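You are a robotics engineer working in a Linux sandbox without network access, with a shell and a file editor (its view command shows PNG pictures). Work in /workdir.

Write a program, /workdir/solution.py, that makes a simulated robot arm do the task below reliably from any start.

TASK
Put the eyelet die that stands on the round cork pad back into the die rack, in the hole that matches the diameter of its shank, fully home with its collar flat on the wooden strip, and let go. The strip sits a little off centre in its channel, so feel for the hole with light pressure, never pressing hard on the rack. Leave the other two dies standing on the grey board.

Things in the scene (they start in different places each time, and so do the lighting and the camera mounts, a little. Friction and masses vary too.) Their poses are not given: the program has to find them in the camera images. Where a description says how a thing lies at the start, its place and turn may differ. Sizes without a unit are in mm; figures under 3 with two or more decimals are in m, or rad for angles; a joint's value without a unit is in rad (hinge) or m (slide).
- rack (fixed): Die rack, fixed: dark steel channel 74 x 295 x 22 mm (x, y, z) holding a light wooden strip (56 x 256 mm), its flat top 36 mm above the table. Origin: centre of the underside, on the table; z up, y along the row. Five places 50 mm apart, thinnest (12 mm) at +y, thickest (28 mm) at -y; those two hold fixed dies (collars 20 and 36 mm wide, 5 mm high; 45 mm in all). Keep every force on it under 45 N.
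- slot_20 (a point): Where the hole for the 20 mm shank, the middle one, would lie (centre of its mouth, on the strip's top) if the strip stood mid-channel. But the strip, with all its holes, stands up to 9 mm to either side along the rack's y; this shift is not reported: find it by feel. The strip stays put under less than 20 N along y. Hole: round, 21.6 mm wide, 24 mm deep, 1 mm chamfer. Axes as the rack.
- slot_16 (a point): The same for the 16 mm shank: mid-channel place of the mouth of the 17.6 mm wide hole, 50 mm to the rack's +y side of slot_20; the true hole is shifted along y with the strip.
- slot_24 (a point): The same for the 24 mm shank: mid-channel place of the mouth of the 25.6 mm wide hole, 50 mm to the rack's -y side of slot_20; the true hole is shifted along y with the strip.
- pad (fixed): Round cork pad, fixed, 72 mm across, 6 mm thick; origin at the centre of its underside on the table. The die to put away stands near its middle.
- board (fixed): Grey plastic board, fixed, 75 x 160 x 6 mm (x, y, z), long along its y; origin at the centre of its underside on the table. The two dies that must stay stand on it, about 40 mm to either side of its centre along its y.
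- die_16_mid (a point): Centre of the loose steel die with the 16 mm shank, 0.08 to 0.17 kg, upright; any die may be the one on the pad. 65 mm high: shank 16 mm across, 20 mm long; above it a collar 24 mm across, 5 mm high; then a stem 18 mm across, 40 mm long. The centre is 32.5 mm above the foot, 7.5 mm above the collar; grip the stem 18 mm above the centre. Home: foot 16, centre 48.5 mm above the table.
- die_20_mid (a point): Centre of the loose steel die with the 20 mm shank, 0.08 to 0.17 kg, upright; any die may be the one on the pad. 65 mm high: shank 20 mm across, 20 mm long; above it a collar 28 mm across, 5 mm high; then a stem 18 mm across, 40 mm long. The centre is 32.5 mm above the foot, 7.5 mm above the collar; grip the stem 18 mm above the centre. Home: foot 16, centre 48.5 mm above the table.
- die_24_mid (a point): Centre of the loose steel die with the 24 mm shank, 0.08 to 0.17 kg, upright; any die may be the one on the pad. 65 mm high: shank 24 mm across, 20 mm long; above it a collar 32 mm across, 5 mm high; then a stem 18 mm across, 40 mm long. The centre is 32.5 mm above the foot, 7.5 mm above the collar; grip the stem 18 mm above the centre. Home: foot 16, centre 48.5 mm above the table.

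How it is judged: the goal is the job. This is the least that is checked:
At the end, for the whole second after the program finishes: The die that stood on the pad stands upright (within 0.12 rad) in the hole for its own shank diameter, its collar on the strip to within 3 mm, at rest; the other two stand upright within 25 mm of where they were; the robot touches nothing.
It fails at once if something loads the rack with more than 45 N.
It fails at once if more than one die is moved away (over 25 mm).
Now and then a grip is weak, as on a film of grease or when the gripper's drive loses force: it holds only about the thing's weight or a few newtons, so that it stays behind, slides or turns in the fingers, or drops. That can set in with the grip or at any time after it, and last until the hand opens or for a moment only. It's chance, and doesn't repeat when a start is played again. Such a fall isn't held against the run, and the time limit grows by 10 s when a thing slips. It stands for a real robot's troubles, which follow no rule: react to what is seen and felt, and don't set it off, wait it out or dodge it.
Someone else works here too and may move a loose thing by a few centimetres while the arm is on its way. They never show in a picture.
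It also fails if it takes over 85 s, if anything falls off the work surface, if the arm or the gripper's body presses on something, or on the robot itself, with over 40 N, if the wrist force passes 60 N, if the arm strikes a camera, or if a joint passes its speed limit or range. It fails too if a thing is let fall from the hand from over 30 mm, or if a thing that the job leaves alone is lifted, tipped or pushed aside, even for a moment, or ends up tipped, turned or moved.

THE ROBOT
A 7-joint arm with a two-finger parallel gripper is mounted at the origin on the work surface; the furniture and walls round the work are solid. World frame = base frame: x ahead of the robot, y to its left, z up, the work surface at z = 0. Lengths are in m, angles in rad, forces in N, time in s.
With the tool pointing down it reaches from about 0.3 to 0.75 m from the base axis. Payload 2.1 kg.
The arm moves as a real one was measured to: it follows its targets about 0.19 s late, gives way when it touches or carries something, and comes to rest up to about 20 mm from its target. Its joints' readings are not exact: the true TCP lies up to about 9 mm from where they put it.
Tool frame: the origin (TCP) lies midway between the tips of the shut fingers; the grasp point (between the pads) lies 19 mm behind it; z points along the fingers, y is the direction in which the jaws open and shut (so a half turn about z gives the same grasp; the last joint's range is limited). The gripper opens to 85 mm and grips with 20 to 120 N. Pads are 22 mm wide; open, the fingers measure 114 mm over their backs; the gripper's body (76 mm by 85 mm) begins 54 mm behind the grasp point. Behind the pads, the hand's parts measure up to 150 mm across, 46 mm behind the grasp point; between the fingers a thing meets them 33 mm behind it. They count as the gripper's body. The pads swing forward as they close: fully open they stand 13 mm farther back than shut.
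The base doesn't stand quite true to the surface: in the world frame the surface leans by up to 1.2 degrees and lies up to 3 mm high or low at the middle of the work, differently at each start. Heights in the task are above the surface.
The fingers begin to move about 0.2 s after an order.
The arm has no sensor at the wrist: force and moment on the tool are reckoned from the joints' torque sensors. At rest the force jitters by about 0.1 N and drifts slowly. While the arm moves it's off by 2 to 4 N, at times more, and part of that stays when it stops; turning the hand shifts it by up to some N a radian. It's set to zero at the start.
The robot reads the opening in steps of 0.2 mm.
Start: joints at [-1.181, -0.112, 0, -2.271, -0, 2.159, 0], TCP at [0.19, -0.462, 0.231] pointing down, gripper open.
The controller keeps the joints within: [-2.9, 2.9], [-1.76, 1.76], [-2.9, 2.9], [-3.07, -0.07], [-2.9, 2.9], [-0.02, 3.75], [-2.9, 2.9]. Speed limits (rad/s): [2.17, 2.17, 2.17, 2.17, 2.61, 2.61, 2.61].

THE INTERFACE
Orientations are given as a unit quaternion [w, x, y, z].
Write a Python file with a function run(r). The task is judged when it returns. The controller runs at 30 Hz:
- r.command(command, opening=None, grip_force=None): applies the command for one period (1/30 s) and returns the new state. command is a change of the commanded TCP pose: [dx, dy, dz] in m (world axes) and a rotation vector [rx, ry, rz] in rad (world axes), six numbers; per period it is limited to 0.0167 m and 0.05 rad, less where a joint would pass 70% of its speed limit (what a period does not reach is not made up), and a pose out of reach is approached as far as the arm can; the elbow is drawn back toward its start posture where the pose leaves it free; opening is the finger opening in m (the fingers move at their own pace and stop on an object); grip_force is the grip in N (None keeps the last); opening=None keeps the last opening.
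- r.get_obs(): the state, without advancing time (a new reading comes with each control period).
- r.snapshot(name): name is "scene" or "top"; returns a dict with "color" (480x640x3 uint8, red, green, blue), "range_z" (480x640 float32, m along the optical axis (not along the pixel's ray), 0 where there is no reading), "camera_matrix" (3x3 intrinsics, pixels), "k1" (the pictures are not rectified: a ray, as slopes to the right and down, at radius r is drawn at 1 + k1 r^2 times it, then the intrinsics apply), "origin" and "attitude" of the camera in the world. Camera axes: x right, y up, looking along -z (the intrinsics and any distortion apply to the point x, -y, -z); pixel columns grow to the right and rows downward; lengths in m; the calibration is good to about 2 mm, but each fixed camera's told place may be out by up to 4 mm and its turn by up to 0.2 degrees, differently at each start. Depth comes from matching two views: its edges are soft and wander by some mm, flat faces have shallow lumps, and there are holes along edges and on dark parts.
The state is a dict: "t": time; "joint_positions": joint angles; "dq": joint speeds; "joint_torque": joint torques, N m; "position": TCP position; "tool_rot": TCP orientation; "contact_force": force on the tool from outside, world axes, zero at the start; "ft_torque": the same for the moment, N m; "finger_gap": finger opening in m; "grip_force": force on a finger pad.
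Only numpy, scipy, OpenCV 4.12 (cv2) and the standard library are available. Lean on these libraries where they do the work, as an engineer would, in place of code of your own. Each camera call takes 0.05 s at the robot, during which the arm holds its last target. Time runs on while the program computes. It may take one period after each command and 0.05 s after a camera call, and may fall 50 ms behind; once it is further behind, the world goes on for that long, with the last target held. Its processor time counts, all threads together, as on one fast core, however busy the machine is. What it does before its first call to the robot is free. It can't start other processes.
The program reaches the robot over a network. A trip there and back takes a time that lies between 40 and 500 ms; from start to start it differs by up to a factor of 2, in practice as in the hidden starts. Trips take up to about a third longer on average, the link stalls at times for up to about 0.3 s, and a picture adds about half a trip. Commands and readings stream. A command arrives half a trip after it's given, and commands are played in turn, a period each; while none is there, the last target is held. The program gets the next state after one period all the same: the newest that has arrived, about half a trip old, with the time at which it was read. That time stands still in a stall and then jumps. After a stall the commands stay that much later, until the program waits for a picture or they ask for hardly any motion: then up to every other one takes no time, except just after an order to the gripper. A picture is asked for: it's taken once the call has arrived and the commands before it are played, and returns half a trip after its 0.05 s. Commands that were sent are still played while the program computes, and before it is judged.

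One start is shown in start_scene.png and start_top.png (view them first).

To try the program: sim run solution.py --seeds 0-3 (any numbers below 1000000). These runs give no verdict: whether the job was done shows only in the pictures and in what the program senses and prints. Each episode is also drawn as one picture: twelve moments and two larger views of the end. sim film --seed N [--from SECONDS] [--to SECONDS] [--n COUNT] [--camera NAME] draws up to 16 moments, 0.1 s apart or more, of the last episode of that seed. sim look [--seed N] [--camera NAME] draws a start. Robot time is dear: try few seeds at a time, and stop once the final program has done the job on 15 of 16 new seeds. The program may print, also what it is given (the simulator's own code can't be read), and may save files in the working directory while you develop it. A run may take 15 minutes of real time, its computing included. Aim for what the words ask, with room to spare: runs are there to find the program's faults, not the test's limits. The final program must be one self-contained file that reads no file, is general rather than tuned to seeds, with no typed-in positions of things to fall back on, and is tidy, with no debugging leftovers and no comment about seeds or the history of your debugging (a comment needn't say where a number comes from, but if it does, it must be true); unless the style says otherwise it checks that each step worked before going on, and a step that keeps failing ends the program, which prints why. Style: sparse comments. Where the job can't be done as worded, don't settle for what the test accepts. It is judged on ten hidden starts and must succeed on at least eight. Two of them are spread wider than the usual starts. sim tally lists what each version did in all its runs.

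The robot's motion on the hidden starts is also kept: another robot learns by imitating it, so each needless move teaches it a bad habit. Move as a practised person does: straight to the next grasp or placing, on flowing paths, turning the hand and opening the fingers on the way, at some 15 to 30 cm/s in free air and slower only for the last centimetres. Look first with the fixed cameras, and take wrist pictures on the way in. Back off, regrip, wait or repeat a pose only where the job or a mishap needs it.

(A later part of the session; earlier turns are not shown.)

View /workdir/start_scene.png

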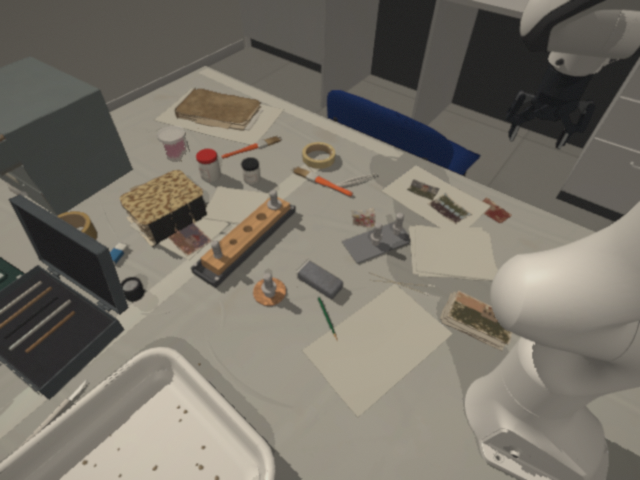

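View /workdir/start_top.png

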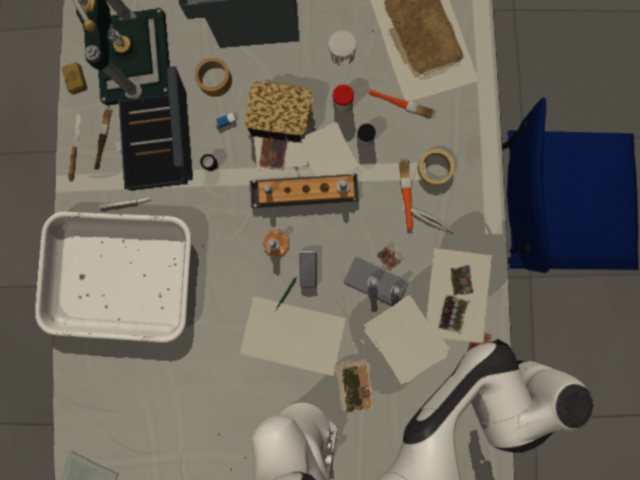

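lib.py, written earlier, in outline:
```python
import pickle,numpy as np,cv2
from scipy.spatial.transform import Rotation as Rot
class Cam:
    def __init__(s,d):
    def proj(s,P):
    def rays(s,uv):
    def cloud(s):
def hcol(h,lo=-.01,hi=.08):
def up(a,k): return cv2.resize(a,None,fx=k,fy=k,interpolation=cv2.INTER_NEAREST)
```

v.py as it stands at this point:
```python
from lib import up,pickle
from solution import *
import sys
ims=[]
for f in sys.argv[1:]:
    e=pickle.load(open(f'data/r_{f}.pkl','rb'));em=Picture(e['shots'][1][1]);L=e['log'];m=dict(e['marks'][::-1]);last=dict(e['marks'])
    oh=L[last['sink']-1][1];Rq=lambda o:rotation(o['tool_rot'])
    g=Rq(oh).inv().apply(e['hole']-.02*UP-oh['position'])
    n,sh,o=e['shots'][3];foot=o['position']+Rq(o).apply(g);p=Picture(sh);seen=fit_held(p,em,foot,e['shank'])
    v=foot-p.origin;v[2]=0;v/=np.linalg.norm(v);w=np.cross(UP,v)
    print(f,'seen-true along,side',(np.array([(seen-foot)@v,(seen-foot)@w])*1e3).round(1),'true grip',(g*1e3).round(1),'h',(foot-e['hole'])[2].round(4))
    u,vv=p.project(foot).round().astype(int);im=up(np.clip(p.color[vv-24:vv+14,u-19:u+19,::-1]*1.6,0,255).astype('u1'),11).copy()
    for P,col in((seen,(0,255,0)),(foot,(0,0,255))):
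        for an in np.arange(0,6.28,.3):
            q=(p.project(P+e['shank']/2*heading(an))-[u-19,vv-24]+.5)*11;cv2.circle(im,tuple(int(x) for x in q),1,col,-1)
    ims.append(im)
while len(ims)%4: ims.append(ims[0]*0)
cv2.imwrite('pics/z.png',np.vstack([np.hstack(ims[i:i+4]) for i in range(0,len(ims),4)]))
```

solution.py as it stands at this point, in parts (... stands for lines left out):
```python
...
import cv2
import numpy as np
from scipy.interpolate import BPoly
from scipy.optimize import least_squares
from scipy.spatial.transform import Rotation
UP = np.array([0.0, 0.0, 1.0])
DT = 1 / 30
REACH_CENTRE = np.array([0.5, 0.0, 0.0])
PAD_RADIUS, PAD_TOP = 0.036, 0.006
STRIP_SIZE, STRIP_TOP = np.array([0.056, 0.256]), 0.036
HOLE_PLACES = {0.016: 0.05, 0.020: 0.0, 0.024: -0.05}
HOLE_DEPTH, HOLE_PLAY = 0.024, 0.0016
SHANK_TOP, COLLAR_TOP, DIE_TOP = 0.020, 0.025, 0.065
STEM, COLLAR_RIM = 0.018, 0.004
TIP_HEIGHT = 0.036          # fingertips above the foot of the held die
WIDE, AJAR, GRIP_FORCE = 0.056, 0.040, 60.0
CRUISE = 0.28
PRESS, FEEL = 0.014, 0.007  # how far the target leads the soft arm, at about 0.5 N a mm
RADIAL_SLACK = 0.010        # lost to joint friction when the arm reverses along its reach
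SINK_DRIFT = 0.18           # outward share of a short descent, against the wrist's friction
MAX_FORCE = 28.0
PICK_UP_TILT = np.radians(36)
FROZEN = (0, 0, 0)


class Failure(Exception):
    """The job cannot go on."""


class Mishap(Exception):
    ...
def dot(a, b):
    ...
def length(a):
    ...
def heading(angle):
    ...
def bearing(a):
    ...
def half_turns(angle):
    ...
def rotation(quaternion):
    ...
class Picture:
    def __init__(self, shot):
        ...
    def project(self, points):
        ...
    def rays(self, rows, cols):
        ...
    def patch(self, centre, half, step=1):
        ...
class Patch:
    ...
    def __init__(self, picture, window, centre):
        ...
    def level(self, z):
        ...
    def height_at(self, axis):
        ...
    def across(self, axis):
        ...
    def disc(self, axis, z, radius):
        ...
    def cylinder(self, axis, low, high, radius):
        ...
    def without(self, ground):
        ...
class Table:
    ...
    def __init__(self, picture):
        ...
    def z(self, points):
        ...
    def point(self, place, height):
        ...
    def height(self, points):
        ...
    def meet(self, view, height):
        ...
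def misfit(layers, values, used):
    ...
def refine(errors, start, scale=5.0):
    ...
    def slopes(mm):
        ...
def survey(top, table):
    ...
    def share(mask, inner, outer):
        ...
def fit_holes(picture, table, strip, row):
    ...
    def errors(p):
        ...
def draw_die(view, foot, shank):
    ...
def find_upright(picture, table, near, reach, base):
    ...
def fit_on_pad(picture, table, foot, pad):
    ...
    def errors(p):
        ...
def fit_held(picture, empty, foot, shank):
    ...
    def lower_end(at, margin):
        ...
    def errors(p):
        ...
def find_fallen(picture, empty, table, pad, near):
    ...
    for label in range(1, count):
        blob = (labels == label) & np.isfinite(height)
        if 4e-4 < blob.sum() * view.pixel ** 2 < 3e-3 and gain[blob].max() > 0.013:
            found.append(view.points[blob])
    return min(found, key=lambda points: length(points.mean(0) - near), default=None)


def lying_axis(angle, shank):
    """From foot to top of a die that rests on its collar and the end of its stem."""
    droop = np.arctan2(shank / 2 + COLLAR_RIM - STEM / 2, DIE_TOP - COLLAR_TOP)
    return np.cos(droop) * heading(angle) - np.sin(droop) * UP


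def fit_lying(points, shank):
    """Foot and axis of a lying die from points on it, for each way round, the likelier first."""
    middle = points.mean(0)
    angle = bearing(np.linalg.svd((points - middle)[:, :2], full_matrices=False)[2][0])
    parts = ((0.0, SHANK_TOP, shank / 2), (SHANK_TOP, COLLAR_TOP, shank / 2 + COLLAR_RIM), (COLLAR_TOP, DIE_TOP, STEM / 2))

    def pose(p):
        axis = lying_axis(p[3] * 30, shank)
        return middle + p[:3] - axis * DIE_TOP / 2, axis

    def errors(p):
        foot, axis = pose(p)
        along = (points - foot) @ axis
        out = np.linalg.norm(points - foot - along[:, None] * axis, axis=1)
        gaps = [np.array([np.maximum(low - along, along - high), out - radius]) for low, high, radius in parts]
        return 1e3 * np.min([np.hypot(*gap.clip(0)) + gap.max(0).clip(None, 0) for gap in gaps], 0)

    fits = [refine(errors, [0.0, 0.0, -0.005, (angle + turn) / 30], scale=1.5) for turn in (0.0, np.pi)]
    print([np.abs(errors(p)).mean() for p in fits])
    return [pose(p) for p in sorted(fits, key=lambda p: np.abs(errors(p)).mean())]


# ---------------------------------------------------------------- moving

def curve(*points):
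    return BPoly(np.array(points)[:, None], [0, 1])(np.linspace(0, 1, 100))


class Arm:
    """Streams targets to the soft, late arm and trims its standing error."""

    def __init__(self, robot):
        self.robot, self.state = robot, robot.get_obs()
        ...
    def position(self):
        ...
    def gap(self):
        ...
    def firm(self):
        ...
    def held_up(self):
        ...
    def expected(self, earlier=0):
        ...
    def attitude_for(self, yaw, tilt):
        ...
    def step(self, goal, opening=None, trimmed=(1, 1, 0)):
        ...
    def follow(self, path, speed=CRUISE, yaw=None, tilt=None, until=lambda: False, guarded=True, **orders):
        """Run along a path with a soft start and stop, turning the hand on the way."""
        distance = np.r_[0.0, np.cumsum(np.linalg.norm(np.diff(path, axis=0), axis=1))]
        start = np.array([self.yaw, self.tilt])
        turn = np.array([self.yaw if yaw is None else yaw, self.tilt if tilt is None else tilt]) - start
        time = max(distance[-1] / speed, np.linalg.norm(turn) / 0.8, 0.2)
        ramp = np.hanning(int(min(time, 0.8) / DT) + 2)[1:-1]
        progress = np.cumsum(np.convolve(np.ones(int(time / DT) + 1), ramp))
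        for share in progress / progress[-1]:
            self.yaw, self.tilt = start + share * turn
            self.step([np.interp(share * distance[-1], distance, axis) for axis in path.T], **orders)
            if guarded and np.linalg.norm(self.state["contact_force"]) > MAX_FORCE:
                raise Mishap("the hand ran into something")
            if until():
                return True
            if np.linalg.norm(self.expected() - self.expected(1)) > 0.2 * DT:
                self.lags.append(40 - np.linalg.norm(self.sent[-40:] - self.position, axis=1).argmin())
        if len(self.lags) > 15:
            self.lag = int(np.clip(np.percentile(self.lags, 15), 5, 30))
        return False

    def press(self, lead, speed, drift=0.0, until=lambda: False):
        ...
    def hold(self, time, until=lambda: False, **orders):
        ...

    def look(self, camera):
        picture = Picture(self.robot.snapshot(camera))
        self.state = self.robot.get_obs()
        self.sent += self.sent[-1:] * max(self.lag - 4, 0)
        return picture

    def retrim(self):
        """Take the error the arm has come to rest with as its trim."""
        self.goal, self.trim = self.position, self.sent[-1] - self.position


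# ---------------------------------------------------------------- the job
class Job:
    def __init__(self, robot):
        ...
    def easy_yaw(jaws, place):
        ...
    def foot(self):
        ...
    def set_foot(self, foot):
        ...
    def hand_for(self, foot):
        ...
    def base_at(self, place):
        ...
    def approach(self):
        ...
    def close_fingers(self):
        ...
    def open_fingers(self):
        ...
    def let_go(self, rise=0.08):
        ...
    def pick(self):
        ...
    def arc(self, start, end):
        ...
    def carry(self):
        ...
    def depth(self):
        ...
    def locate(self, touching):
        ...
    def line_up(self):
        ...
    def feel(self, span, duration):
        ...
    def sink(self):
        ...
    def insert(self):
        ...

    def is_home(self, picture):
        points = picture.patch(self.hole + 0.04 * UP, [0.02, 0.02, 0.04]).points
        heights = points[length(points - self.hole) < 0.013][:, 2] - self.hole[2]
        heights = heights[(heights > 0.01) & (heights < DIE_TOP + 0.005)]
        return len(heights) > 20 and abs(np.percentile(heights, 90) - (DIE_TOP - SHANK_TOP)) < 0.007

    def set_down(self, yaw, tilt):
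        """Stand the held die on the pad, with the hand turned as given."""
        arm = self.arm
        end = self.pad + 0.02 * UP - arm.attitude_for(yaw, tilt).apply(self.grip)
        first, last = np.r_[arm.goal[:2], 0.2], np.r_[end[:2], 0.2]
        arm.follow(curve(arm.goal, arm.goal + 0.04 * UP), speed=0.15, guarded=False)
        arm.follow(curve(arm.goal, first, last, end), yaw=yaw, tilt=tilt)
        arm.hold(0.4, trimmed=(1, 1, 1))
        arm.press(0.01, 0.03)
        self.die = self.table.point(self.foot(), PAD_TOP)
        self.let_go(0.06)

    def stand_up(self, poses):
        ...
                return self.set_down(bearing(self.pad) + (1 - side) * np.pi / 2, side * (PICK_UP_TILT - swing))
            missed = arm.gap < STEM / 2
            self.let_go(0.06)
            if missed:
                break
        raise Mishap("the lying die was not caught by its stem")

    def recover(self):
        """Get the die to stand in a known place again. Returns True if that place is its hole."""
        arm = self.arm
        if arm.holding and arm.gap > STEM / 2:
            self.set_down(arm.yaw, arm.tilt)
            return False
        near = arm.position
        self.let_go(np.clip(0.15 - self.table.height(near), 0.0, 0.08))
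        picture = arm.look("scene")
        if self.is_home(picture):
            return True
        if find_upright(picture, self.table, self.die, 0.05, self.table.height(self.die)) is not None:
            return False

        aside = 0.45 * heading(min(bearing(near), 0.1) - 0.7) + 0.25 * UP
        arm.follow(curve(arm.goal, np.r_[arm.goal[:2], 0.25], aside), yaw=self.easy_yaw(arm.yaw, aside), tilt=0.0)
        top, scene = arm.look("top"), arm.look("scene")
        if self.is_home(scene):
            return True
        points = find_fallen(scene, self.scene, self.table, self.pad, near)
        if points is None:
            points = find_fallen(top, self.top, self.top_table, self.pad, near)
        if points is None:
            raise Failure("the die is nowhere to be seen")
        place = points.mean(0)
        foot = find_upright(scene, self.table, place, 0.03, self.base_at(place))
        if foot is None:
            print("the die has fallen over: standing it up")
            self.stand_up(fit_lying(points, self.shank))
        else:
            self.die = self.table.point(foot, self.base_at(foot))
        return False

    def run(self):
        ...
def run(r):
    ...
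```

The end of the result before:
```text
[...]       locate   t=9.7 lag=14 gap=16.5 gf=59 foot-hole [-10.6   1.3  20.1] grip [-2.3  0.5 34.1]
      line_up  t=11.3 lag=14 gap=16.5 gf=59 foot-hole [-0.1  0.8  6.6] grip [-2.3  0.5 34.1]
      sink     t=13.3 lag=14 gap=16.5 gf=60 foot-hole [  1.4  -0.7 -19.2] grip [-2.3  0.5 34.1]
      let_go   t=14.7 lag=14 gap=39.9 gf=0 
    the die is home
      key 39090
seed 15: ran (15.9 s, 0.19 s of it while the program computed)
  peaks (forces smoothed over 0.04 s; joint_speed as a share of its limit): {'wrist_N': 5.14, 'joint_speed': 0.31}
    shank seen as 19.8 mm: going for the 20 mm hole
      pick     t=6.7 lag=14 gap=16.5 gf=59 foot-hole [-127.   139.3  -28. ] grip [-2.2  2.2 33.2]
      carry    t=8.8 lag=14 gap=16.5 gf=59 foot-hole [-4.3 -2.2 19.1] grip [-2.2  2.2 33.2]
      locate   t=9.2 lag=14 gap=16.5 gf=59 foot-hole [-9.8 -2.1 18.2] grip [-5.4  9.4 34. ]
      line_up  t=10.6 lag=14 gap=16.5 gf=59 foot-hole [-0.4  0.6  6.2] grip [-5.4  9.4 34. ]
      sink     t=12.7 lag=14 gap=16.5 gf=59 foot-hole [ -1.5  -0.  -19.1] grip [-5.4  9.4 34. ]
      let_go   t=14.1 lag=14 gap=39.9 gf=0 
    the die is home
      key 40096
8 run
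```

```bash
cd /workdir; cat > drop.py <<'E'

_cmd=Rec.command
def command(s,c,**k):
    if not hasattr(s,'n'): s.n=None
    if s.n is None and any(m[0]=='pick' for m in s.marks):
        s.n=len(s.log)+22+int(s.shots[0][1]['origin'][0]*1e5)%14
    if s.n is not None:
        if len(s.log)==s.n: k['opening']=0.035
        if len(s.log)==s.n+9: k['opening']=0.0
    return _cmd(s,c,**k)
Rec.command=command
E
cat solution.py wrap.py drop.py > x.py; sim run x.py --seeds 20-23 | grep -v 'printed'
```

```text
seed 20: ran (44.08 s, 0.35 s of it while the program computed)
  peaks (forces smoothed over 0.04 s; joint_speed as a share of its limit): {'wrist_N': 3.83, 'joint_speed': 0.7}
    shank seen as 20.2 mm: going for the 20 mm hole
      approach t=4.3 lag=15 gap=55.9 gf=0 
      pick     t=6.6 lag=15 gap=16.3 gf=59 foot-hole [-261.5  206.2  -36.1] grip [-1.5 -0.3 34.8]
    the die slipped out of the fingers
      let_go   t=9.4 lag=15 gap=39.9 gf=0 
    the die has fallen over: standing it up
    [np.float64(1.7955351037413412), np.float64(2.577811557104855)]
      let_go   t=19.7 lag=15 gap=39.9 gf=0 
    the lying die was not caught by its stem
      let_go   t=21.1 lag=15 gap=50.0 gf=0 
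    the die has fallen over: standing it up
    [np.float64(1.6252348364634428), np.float64(2.5712530134955305)]
      let_go   t=31.2 lag=14 gap=39.9 gf=0 
    the lying die was not caught by its stem
      let_go   t=32.2 lag=14 gap=50.0 gf=0 
    the die has fallen over: standing it up
    [np.float64(1.4971394271744451), np.float64(2.3336266462075934)]
      let_go   t=42.4 lag=14 gap=39.9 gf=0 
    the lying die was not caught by its stem
    stopped: four attempts have gone wrong
      key 41693
seed 21: stopped at 26.44 s: the arm or the gripper's body pressed on something with over 40 N (26.44 s, 0.22 s of it while the program computed)
  peaks (forces smoothed over 0.04 s; joint_speed as a share of its limit): {'wrist_N': 6.1, 'joint_speed': 0.7}
    shank seen as 24.4 mm: going for the 24 mm hole
      approach t=4.2 lag=13 gap=55.9 gf=0 
      pick     t=6.3 lag=13 gap=16.3 gf=59 foot-hole [-78.2 126.4 -29.7] grip [-2.5  1.  33.3]
    the die slipped out of the fingers
      let_go   t=9.1 lag=13 gap=39.9 gf=0 
    the die has fallen over: standing it up
    [np.float64(2.9320340625387082), np.float64(2.3348399980078605)]
      let_go   t=22.2 lag=13 gap=39.9 gf=0 
      key 45095
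seed 22: stopped at 52.58 s: the force at the wrist passed 60 N (52.58 s, 0.3 s of it while the program computed)
  peaks (forces smoothed over 0.04 s; joint_speed as a share of its limit): {'wrist_N': 60.29, 'joint_speed': 0.74}
    shank seen as 24.4 mm: going for the 24 mm hole
      approach t=4.7 lag=15 gap=55.9 gf=0 
      pick     t=7.1 lag=15 gap=16.5 gf=59 foot-hole [-154.6  299.9  -30.3] grip [-4.7  1.2 38.3]
    the die slipped out of the fingers
      let_go   t=10.4 lag=15 gap=39.9 gf=0 
    the die has fallen over: standing it up
    [np.float64(2.057246047536118), np.float64(2.8038643023562835)]
      let_go   t=22.1 lag=15 gap=39.9 gf=0 
    the lying die was not caught by its stem
      let_go   t=23.5 lag=15 gap=50.0 gf=0 
    the die has fallen over: standing it up
    [np.float64(2.069206214551741), np.float64(2.7529922696944142)]
      let_go   t=36.0 lag=15 gap=39.9 gf=0 
    the hand ran into something
      key 44206
seed 23: ran (56.58 s, 0.48 s of it while the program computed)
  peaks (forces smoothed over 0.04 s; joint_speed as a share of its limit): {'wrist_N': 11.2, 'joint_speed': 0.53}
    shank seen as 15.8 mm: going for the 16 mm hole
      approach t=4.5 lag=13 gap=55.9 gf=0 
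      pick     t=6.6 lag=13 gap=16.5 gf=59 foot-hole [-103.9  152.2  -32.3] grip [-4.3  0.8 33.7]
    the die slipped out of the fingers
      let_go   t=9.8 lag=13 gap=39.9 gf=0 
    the die has fallen over: standing it up
    [np.float64(1.685139442560033), np.float64(1.2562531729365924)]
      let_go   t=22.5 lag=13 gap=39.9 gf=0 
    the lying die was not caught by its stem
      let_go   t=23.8 lag=13 gap=50.0 gf=0 
    the die has fallen over: standing it up
    [np.float64(1.6571588953125747), np.float64(1.4080101019078917)]
      let_go   t=38.7 lag=13 gap=39.9 gf=0 
    the lying die was not caught by its stem
      let_go   t=39.7 lag=13 gap=50.0 gf=0 
    the die has fallen over: standing it up
    [np.float64(1.8179017559564734), np.float64(1.4510237398632957)]
      let_go   t=55.1 lag=13 gap=39.9 gf=0 
    the lying die was not caught by its stem
    stopped: four attempts have gone wrong
      key 40084
seed 20 drawn, picture: /workdir/pics/film_44_20.png
seed 21 drawn, picture: /workdir/pics/film_44_21.png
seed 22 drawn, picture: /workdir/pics/film_44_22.png
seed 23 drawn, picture: /workdir/pics/film_44_23.png
4 run
```

```bash
cd /workdir; cat > v.py <<'E'
from lib import up,pickle,hcol
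from solution import *
import sys
ims=[]
for f in sys.argv[1:]:
    e=pickle.load(open(f'data/r_{f}.pkl','rb'));S=e['shots'];em=Picture(S[1][1]);T=Table(em);et=Picture(S[0][1]);TT=Table(et);pad=survey(et,TT)[0]
    k=[i for i,s in enumerate(S) if s[0]=='top'][1];tp,sc=Picture(S[k][1]),Picture(S[k+1][1])
    pts=find_fallen(sc,em,T,pad,S[k-1][2]['position']);foot,ax=fit_lying(pts,e['shank'])[0];mid=foot+ax*.0325
    print(f,len(pts),foot.round(3),ax.round(2),T.height(foot+ax*.0225).round(4));row=[]
    for p,tb in((tp,TT),(sc,T)):
        u,v=p.project(mid).round().astype(int);w=35;sl=np.s_[v-w:v+w,u-w:u+w]
        im=up(p.color[sl][...,::-1].astype('u1'),6).copy()
        for a,col in((0,(0,0,255)),(.0225,(0,255,0)),(.065,(255,0,0))):
            q=(p.project(foot+a*ax)-[u-w,v-w]+.5)*6;cv2.circle(im,tuple(int(x) for x in q),3,col,-1)
        row+=[im,up(hcol(tb.height(Patch(p,sl,mid).points),-.005,.04),6)]
    ims.append(np.hstack(row))
    L=e['log'];lg=[m[1] for m in e['marks'] if m[0]=='let_go'][1]
    for c,o in L[lg-200:lg-20:12]: print('  %.1f'%o['t'],(c*1e3).round(),(o['position']*1e3).round(),round(o['finger_gap']*1e3,1),o['contact_force'].round(0),o['joint_positions'].round(2))
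cv2.imwrite('pics/z.png',np.vstack(ims))
E
python3 v.py 41693 45095 44206 40084
```

View /workdir/pics/z.png

View /workdir/pics/film_44_21.png

View /workdir/pics/film_44_22.png

```text
[np.float64(1.7955351037413412), np.float64(2.577811557104855)]
41693 277 [0.54  0.011 0.023] [-0.77  0.63 -0.12] 0.0178
  13.1 [ 349. -270.  250.] [ 358. -274.  248.] 39.9 [-3.  0.  0.] [-0.41 -0.3  -0.23 -2.42 -0.08  2.15  0.19]
  13.5 [ 365. -236.  250.] [ 358. -274.  248.] 45.2 [-3.  1.  1.] [-0.42 -0.3  -0.23 -2.42 -0.08  2.15  0.19]
  13.9 [ 411. -141.  247.] [ 366. -251.  248.] 45.9 [-3. -2.  0.] [-0.43 -0.33 -0.15 -2.45 -0.08  2.16  0.21]
  14.3 [459. -42. 234.] [ 413. -157.  247.] 45.9 [-2.  0. -0.] [-0.38 -0.41  0.06 -2.57 -0.08  2.3   0.44]
  14.7 [495.  32. 167.] [455. -51. 239.] 45.9 [-2. -1.  0.] [-0.33 -0.42  0.3  -2.63 -0.14  2.46  0.77]
  15.1 [500.  41.  68.] [486.  24. 195.] 45.9 [-0. -1.  0.] [-0.41 -0.29  0.58 -2.64 -0.5   2.64  1.29]
  15.5 [506.  42.  43.] [487.  32. 114.] 45.9 [-2.  1. -1.] [-0.6  -0.04  0.77 -2.62 -1.22  2.69  1.95]
  15.9 [517.  44.  42.] [493.  36.  72.] 45.9 [-4. -0. -1.] [-0.52  0.14  0.68 -2.56 -1.49  2.62  2.18]
  16.3 [517.  43.  28.] [511.  41.  72.] 45.9 [-2.  1. -2.] [-0.41  0.18  0.58 -2.51 -1.49  2.61  2.18]
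  16.7 [515.  42.  27.] [509.  39.  59.] 45.9 [-1.  1. -1.] [-0.32  0.21  0.48 -2.5  -1.53  2.61  2.22]
  17.1 [515.  42.  27.] [509.  36.  55.] 45.9 [-2.  1. -2.] [-0.24  0.21  0.4  -2.49 -1.53  2.61  2.23]
  17.5 [515.  42.  45.] [510.  34.  54.] 45.9 [-3.  1. -2.] [-0.18  0.21  0.34 -2.49 -1.53  2.61  2.23]
  17.9 [515.  42.  45.] [515.  36.  64.] 45.9 [-1. -1. -2.] [-0.13  0.19  0.3  -2.48 -1.5   2.62  2.22]
  18.3 [515.  42.  45.] [517.  36.  68.] 0.2 [-2. -0. -3.] [-0.08  0.18  0.25 -2.48 -1.49  2.63  2.22]
  18.7 [515.  42.  50.] [517.  36.  67.] 0.0 [-2.  0. -1.] [-0.04  0.18  0.21 -2.48 -1.49  2.63  2.22]
[np.float64(2.9320340625387082), np.float64(2.3348399980078605)]
45095 406 [0.346 0.118 0.031] [ 0.94  0.31 -0.17] 0.0192
  15.5 [393. 132.  50.] [386. 136.  48.] 45.9 [-1.  2.  1.] [ 0.17  0.45  0.16 -2.06 -0.05  1.86  0.07]
  15.9 [389. 130.  50.] [392. 133.  48.] 45.9 [-1.  1.  2.] [ 0.19  0.45  0.14 -2.05 -0.05  1.86  0.06]
  16.3 [388. 130.  40.] [392. 132.  48.] 45.9 [0. 1. 1.] [ 0.21  0.45  0.12 -2.05 -0.05  1.86  0.05]
  16.7 [388. 130.  35.] [389. 129.  43.] 45.9 [-1.  1.  3.] [ 0.23  0.46  0.1  -2.05 -0.05  1.86  0.05]
  17.1 [388. 130.  30.] [387. 127.  38.] 45.9 [-1.  2.  3.] [ 0.24  0.47  0.09 -2.05 -0.05  1.86  0.05]
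  17.5 [388. 130.  24.] [386. 127.  33.] 45.9 [-1.  2.  1.] [ 0.25  0.48  0.08 -2.05 -0.04  1.87  0.05]
  17.9 [388. 130.  19.] [386. 127.  28.] 45.9 [-1.  1.  0.] [ 0.26  0.49  0.07 -2.05 -0.04  1.88  0.04]
  18.3 [388. 130.  14.] [386. 127.  22.] 45.9 [-2. -1.  2.] [ 0.27  0.5   0.06 -2.05 -0.04  1.89  0.04]
  18.7 [388. 130.   9.] [385. 127.  18.] 45.9 [-0.  1.  2.] [ 0.27  0.51  0.05 -2.05 -0.03  1.9   0.04]
  19.1 [388. 130.   4.] [385. 127.  12.] 45.9 [-0.  0.  1.] [ 0.28  0.52  0.05 -2.05 -0.03  1.91  0.04]
  19.5 [388. 130.  -1.] [385. 127.   7.] 45.9 [0. 1. 3.] [ 0.28  0.53  0.04 -2.05 -0.03  1.92  0.03]
  19.9 [388. 130.  -2.] [385. 127.   6.] 45.9 [ 0. -1.  6.] [ 0.29  0.53  0.04 -2.05 -0.03  1.92  0.03]
  20.3 [388. 130.  10.] [385. 127.   6.] 45.9 [-0. -1.  7.] [ 0.29  0.53  0.03 -2.05 -0.03  1.92  0.03]
  20.7 [388. 130.  14.] [385. 127.   7.] 45.9 [-0. -1.  1.] [ 0.29  0.53  0.03 -2.05 -0.03  1.92  0.03]
  21.1 [388. 130.  14.] [389. 129.   8.] 28.2 [-1.  2.  1.] [ 0.3   0.53  0.03 -2.04 -0.02  1.92  0.03]
[np.float64(2.057246047536118), np.float64(2.8038643023562835)]
44206 258 [ 0.534 -0.033  0.017] [ 0.02  0.98 -0.17] 0.0203
  15.5 [489. -49. 226.] [ 426. -151.  246.] 45.9 [-2. -2. -0.] [-0.46 -0.36  0.18 -2.51 -0.11  2.27  0.81]
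  15.9 [526.   7. 145.] [468. -63. 235.] 45.9 [-1. -1.  3.] [-0.44 -0.29  0.45 -2.48 -0.29  2.3   1.38]
  16.3 [529.  11.  54.] [512.   2. 171.] 45.9 [-1. -1.  3.] [-0.35  0.04  0.56 -2.32 -0.67  2.22  2.03]
  16.7 [537.   9.  39.] [519.  11.  65.] 45.9 [-0. -2.  2.] [-0.15  0.38  0.41 -2.17 -0.88  2.14  2.41]
  17.1 [542.   7.  41.] [531.  11.  33.] 45.9 [-1. -1.  0.] [-0.02  0.49  0.29 -2.09 -0.9   2.12  2.47]
  17.5 [540.   8.  41.] [540.   5.  39.] 45.9 [-1.  1.  0.] [ 0.05  0.49  0.21 -2.06 -0.88  2.12  2.47]
  17.9 [539.   9.  34.] [538.   5.  38.] 45.9 [-1.  1.  1.] [ 0.11  0.49  0.15 -2.06 -0.85  2.12  2.46]
  18.3 [539.   9.  30.] [537.   6.  38.] 45.9 [-0.  1.  2.] [ 0.17  0.49  0.09 -2.06 -0.82  2.13  2.46]
  18.7 [539.   9.  25.] [538.   5.  33.] 45.9 [ 1. -0.  2.] [ 0.22  0.5   0.04 -2.06 -0.81  2.16  2.45]
  19.1 [539.   9.  24.] [540.   5.  32.] 45.9 [0. 0. 3.] [ 0.26  0.5  -0.01 -2.06 -0.79  2.17  2.45]
  19.5 [539.   9.  24.] [540.   5.  32.] 45.9 [-0.  1.  3.] [ 0.3   0.5  -0.04 -2.06 -0.78  2.18  2.44]
  19.9 [539.   9.  39.] [541.   5.  31.] 45.9 [-0.  1.  3.] [ 0.33  0.5  -0.08 -2.06 -0.76  2.19  2.43]
  20.3 [539.   9.  39.] [540.   6.  33.] 45.9 [-2. -0.  0.] [ 0.35  0.5  -0.1  -2.06 -0.74  2.19  2.41]
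  20.7 [539.   9.  39.] [542.   8.  38.] 5.3 [1. 1. 1.] [ 0.37  0.5  -0.12 -2.06 -0.73  2.19  2.4 ]
  21.1 [539.   9.  39.] [541.   7.  38.] 0.0 [ 0. -0. -0.] [ 0.39  0.5  -0.14 -2.06 -0.72  2.19  2.39]
[np.float64(1.685139442560033), np.float64(1.2562531729365924)]
40084 218 [0.645 0.053 0.017] [-0.15 -0.99 -0.07] 0.0124
  15.9 [591. -34. 218.] [531. -81. 237.] 45.9 [-5.  4. -0.] [-0.13 -0.18 -0.06 -2.43  0.2   2.53 -0.58]
  16.3 [627.   2. 168.] [578. -31. 219.] 45.9 [-6.  3.  1.] [-0.05 -0.04 -0.07 -2.33  0.45  2.55 -1.01]
  16.7 [636.  11.  96.] [616.   4. 167.] 45.9 [-6.  3. -0.] [-0.06  0.17 -0.02 -2.2   0.71  2.55 -1.51]
  17.1 [641.  12.  44.] [624.   9.  93.] 45.9 [-7.  1.  1.] [-0.18  0.4   0.06 -2.05  0.8   2.43 -1.93]
  17.5 [647.  12.  38.] [634.  10.  40.] 45.9 [-8.  1.  2.] [-0.27  0.59  0.11 -1.89  0.78  2.33 -2.13]
  17.9 [647.  12.  41.] [640.  11.  34.] 45.9 [-12.   0.   1.] [-0.3   0.63  0.14 -1.84  0.74  2.3  -2.14]
  18.3 [647.  12.  43.] [641.  12.  36.] 45.9 [-10.   2.  -1.] [-0.32  0.63  0.16 -1.84  0.73  2.3  -2.14]
  18.7 [646.  12.  33.] [642.  13.  39.] 45.9 [-9.  1. -1.] [-0.34  0.63  0.18 -1.84  0.72  2.3  -2.14]
  19.1 [646.  12.  30.] [641.  13.  35.] 45.9 [-10.   3.   3.] [-0.35  0.64  0.2  -1.83  0.71  2.3  -2.14]
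  19.5 [646.  12.  28.] [639.  14.  32.] 45.9 [-9.  1.  1.] [-0.37  0.65  0.22 -1.83  0.7   2.3  -2.14]
  19.9 [646.  12.  25.] [639.  14.  31.] 45.9 [-8.  0.  3.] [-0.38  0.66  0.23 -1.83  0.69  2.3  -2.14]
  20.3 [646.  12.  35.] [639.  14.  30.] 45.9 [-9.  0.  2.] [-0.39  0.66  0.24 -1.83  0.68  2.31 -2.14]
  20.7 [646.  12.  41.] [640.  14.  32.] 45.9 [-11.   1.   1.] [-0.4   0.66  0.25 -1.83  0.67  2.31 -2.13]
  21.1 [646.  12.  41.] [643.  14.  35.] 12.7 [-7.  1.  1.] [-0.41  0.66  0.26 -1.82  0.67  2.31 -2.13]
  21.5 [646.  12.  41.] [644.  14.  36.] 0.0 [-8.  2.  2.] [-0.41  0.66  0.27 -1.82  0.66  2.31 -2.12]
```

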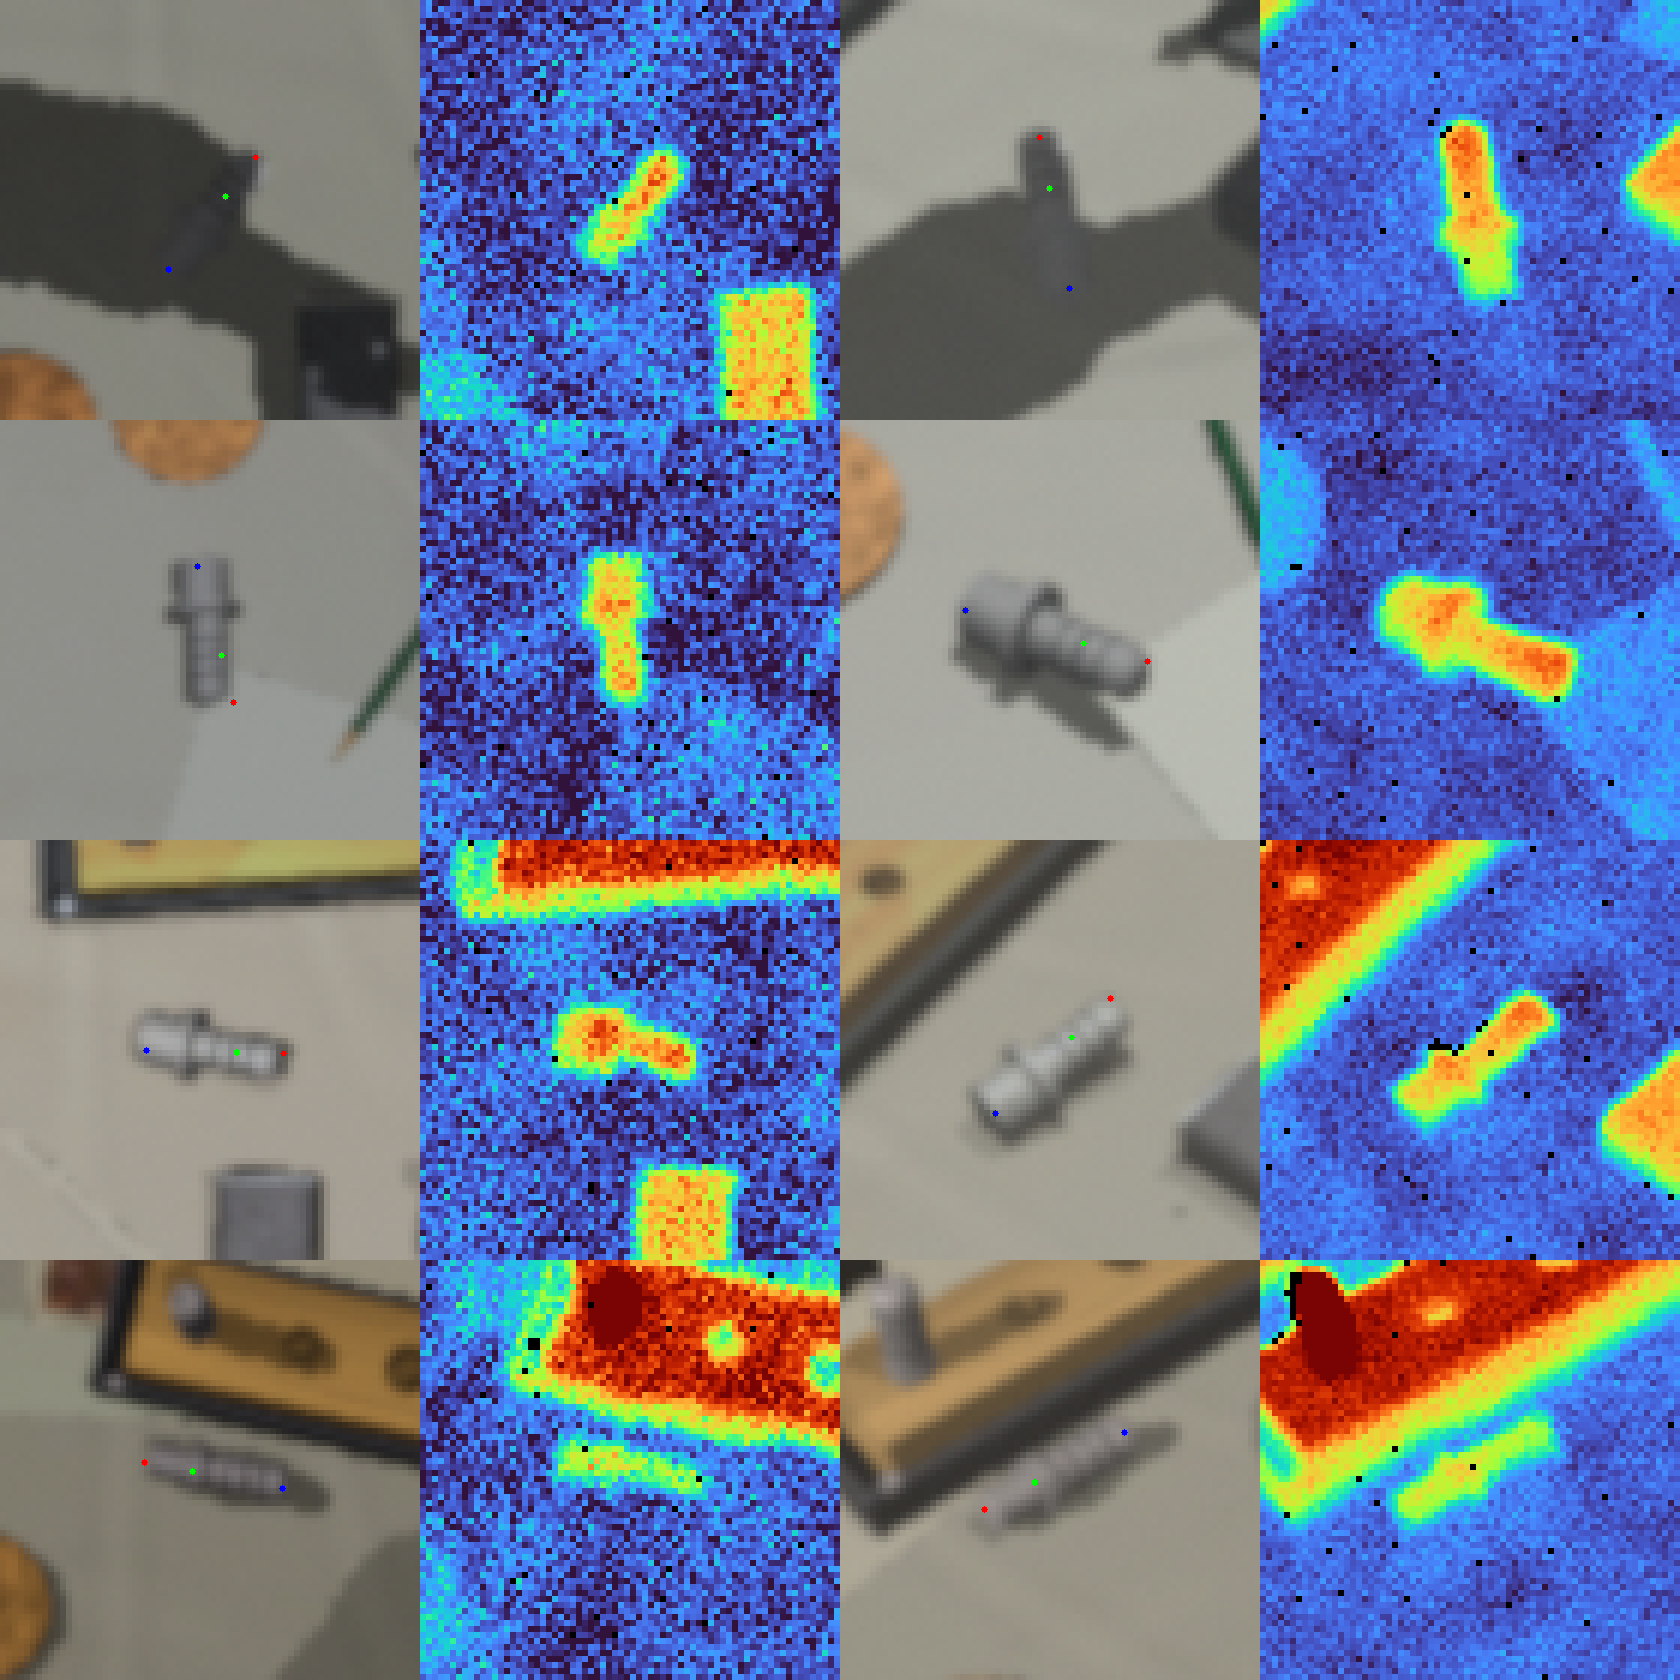

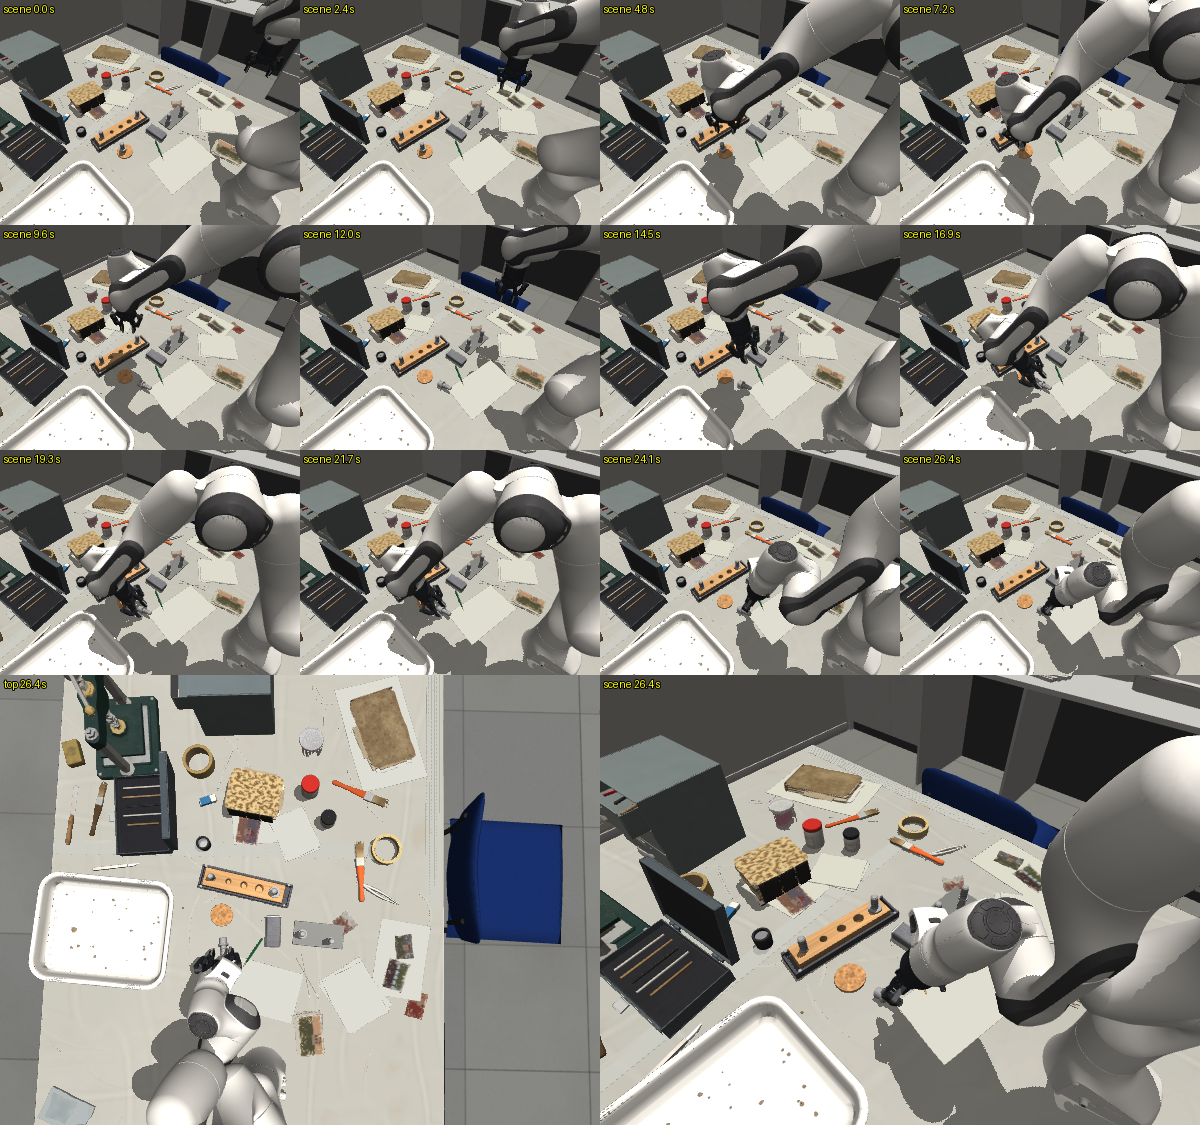

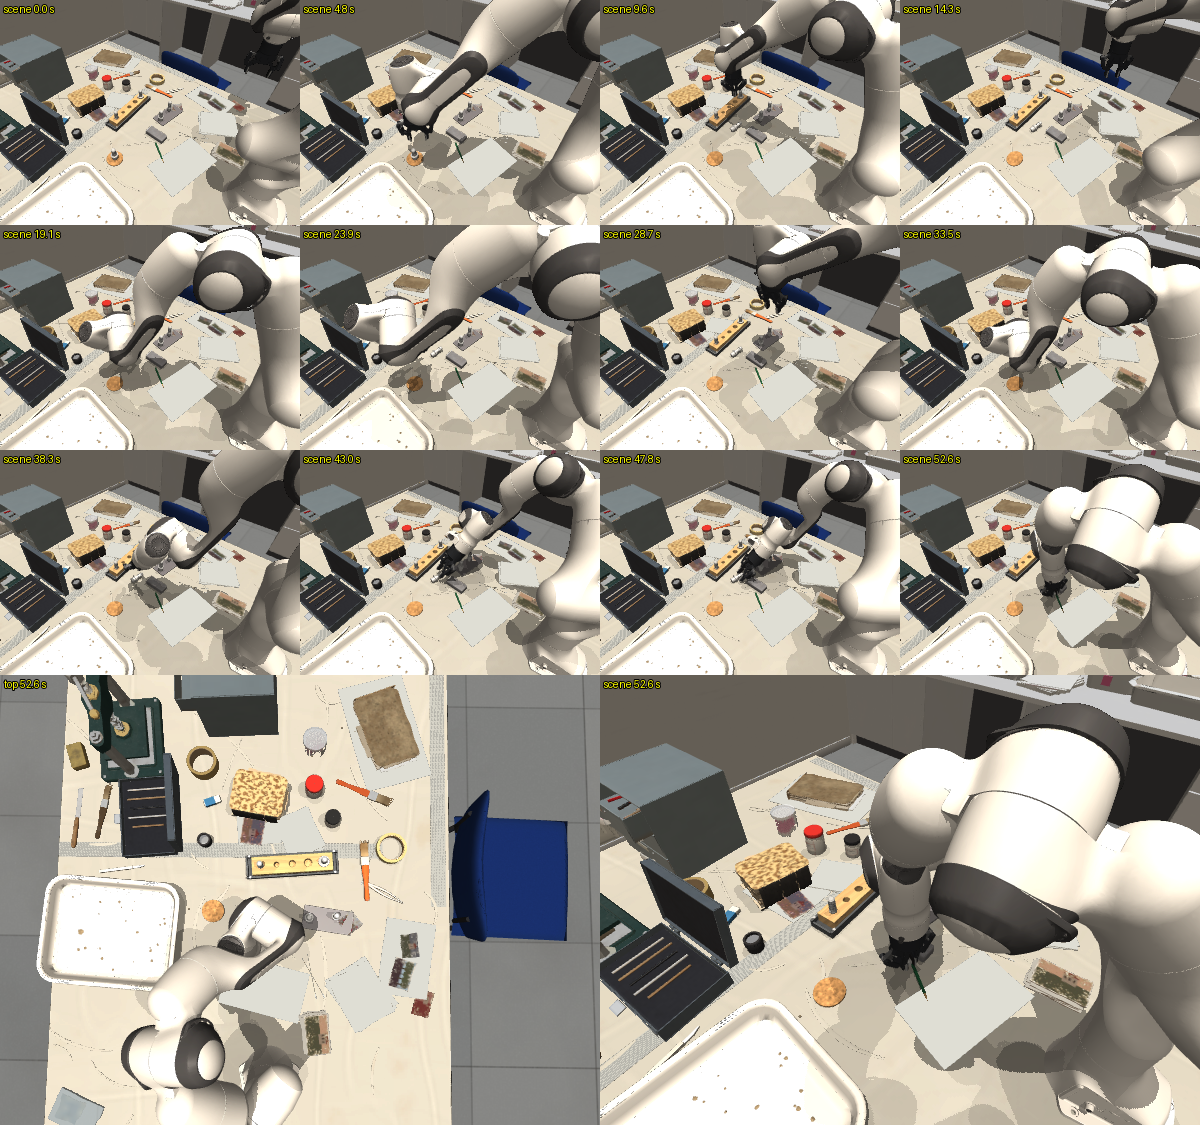

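```bash
cd /workdir; cat edh.py > ed.py; cat >> ed.py <<'E'
between("def lying_axis","# ---------------------------------------------------------------- moving",'''def fit_lying(points, shank):
    """Foot and axis of a lying die, which rests on its collar and either one of its ends."""
    middle, collar = points.mean(0), shank / 2 + COLLAR_RIM
    angle = bearing(np.linalg.svd((points - middle)[:, :2], full_matrices=False)[2][0])
    parts = ((0.0, SHANK_TOP, shank / 2), (SHANK_TOP, COLLAR_TOP, collar), (COLLAR_TOP, DIE_TOP, STEM / 2))

    def pose(p, rise):
        axis = np.cos(rise) * heading(p[3] * 30) + np.sin(rise) * UP
        return middle + p[:3] - axis * DIE_TOP / 2, axis

    def errors(p, rise):
        foot, axis = pose(p, rise)
        along = (points - foot) @ axis
        out = np.linalg.norm(points - foot - along[:, None] * axis, axis=1)
        gaps = [np.array([np.maximum(low - along, along - high), out - radius]) for low, high, radius in parts]
        return 1e3 * np.min([np.hypot(*gap.clip(0)) + gap.max(0).clip(None, 0) for gap in gaps], 0)

    rises = np.arctan2(COLLAR_RIM, SHANK_TOP), np.arctan2(STEM / 2 - collar, DIE_TOP - COLLAR_TOP)
    ways = []
    for turn in (0.0, np.pi):
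        start = [0.0, 0.0, -0.005, (angle + turn) / 30]
        fits = [(refine(lambda p: errors(p, rise), start, scale=1.5), rise) for rise in rises]
        print([np.abs(errors(*fit)).mean().round(2) for fit in fits])
        ways.append(min(fits, key=lambda fit: np.abs(errors(*fit)).mean()))
    return [pose(*fit) for fit in sorted(ways, key=lambda fit: np.abs(errors(*fit)).mean())]


''')
rep("PICK_UP_TILT = np.radians(36)\n","HAND_LENGTH, WRIST_REACH = 0.28, (0.38, 0.74)\n")
rep("np.linalg.norm(turn) / 0.8","np.linalg.norm(turn * [1, 2]) / 0.9")
rep('''    def retrim(self):''','''    def swing(self, path, yaw, tilt, **orders):
        """A wide turn of the hand in free air; what the joints' speed limits cut off is made up afterwards."""
        self.follow(path, yaw=yaw, tilt=tilt, **orders)
        self.hold(self.lag * DT + 0.2, trimmed=FROZEN)
        goal, attitude = self.goal, rotation(self.state["tool_rot"])
        if np.linalg.norm(self.position - goal) > 0.015 or (attitude * self.attitude.inv()).magnitude() > 0.05:
            self.sent, self.attitude = [self.position] * 60, attitude
            self.retrim()
            self.follow(curve(self.goal, goal), speed=0.1, trimmed=FROZEN)
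            self.hold(self.lag * DT + 0.2, trimmed=FROZEN)
            if np.linalg.norm(self.position - goal) > 0.025:
                raise Failure("the arm cannot reach the pose it needs")

    def retrim(self):''')
between("    def set_down","    def recover",'''    def touch_down(self, place):
        """Come down from above to a place whose height is only roughly known, and rest on it."""
        arm = self.arm
        arm.follow(curve(arm.goal, place + 0.018 * UP), speed=0.12)
        arm.hold(arm.lag * DT + 0.3, trimmed=(1, 1, 1))
        arm.press(PRESS, 0.03)

    def set_down(self, yaw, tilt):
        """Stand the held die on the pad, with the hand turned as given."""
        arm = self.arm
        end = self.pad - arm.attitude_for(yaw, tilt).apply(self.grip)
        arm.follow(curve(arm.goal, np.r_[arm.goal[:2], 0.15]), speed=0.2, guarded=False)
        arm.swing(curve(arm.goal, np.r_[end[:2], 0.15]), yaw, tilt)
        self.touch_down(end)
        self.die = self.table.point(self.foot(), PAD_TOP)
        self.let_go(0.05)
        arm.follow(curve(arm.goal, np.r_[arm.goal[:2], 0.14]))
        arm.swing(curve(arm.goal, np.r_[arm.goal[:2], 0.16]), self.yaw, 0.0)

    def stand_up(self, poses):
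        """Take a lying die by its stem with the hand leaning over its top, and swing it upright."""
        arm = self.arm
        for foot, axis in poses:
            yaw = self.easy_yaw(bearing(axis) + np.pi / 2, foot)
            side = np.sign(dot(axis, heading(yaw + np.pi / 2)))
            grasp = foot + (TIP_HEIGHT + 0.006) * axis + self.to_arm
            for tilt in np.radians([35, 30, 25, 20, 15, 10]):
                if WRIST_REACH[0] < length(grasp + HAND_LENGTH * np.sin(tilt) * axis) < WRIST_REACH[1]:
                    break
            arm.swing(curve(arm.goal, np.r_[grasp[:2], 0.14]), yaw, side * tilt, opening=AJAR + 0.004)
            self.touch_down(grasp - 0.008 * UP)
            arm.follow(curve(arm.goal, np.r_[arm.goal[:2], arm.position[2] + 0.005]), trimmed=FROZEN)
            if self.close_fingers():
                self.set_foot(foot)
                self.set_down(bearing(self.pad) + (1 - side) * np.pi / 2, side * (tilt - np.arccos(axis[2])))
                return
            on_collar = arm.gap > STEM
            self.let_go(0.05)
            arm.follow(curve(arm.goal, np.r_[arm.goal[:2], 0.14]))
            if not on_collar:
                break
        raise Mishap("the lying die was not caught by its stem")

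''')
rep('''        self.let_go(np.clip(0.15 - self.table.height(near), 0.0, 0.08))
''','''        self.let_go(np.clip(0.14 - self.table.height(near), 0.0, 0.08))
''')
rep('''        aside = 0.45 * heading(min(bearing(near), 0.1) - 0.7) + 0.25 * UP
        arm.follow(curve(arm.goal, np.r_[arm.goal[:2], 0.25], aside), yaw=self.easy_yaw(arm.yaw, aside), tilt=0.0)
        top, scene = arm.look("top"), arm.look("scene")
''','''        aside = 0.5 * heading(min(bearing(near), 0.1) - 0.45) + 0.22 * UP
        arm.swing(curve(arm.goal, np.r_[arm.goal[:2], aside[2]], aside), self.yaw, 0.0)
        scene = arm.look("scene")
''')
rep('''        if points is None:
            points = find_fallen(top, self.top, self.top_table, self.pad, near)
''','')
open('solution.py','w').write(s)
E
python3 ed.py; sed -i '/L=e\[.log.\];lg/,/for c,o in L/d' v.py; python3 v.py 41693 45095 44206 40084
```

```text
[np.float64(2.7), np.float64(1.8)]
[np.float64(1.49), np.float64(2.58)]
41693 277 [0.491 0.052 0.012] [ 0.75 -0.64  0.2 ] 0.0143
[np.float64(1.28), np.float64(2.93)]
[np.float64(2.88), np.float64(2.33)]
45095 406 [0.405 0.134 0.017] [-0.96 -0.18  0.2 ] 0.0138
[np.float64(2.37), np.float64(2.06)]
[np.float64(1.72), np.float64(2.8)]
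44206 258 [0.538 0.03  0.003] [-0.12 -0.97  0.2 ] 0.0143
[np.float64(1.94), np.float64(1.69)]
[np.float64(2.14), np.float64(1.26)]
40084 218 [0.645 0.053 0.017] [-0.15 -0.99 -0.07] 0.0124
```

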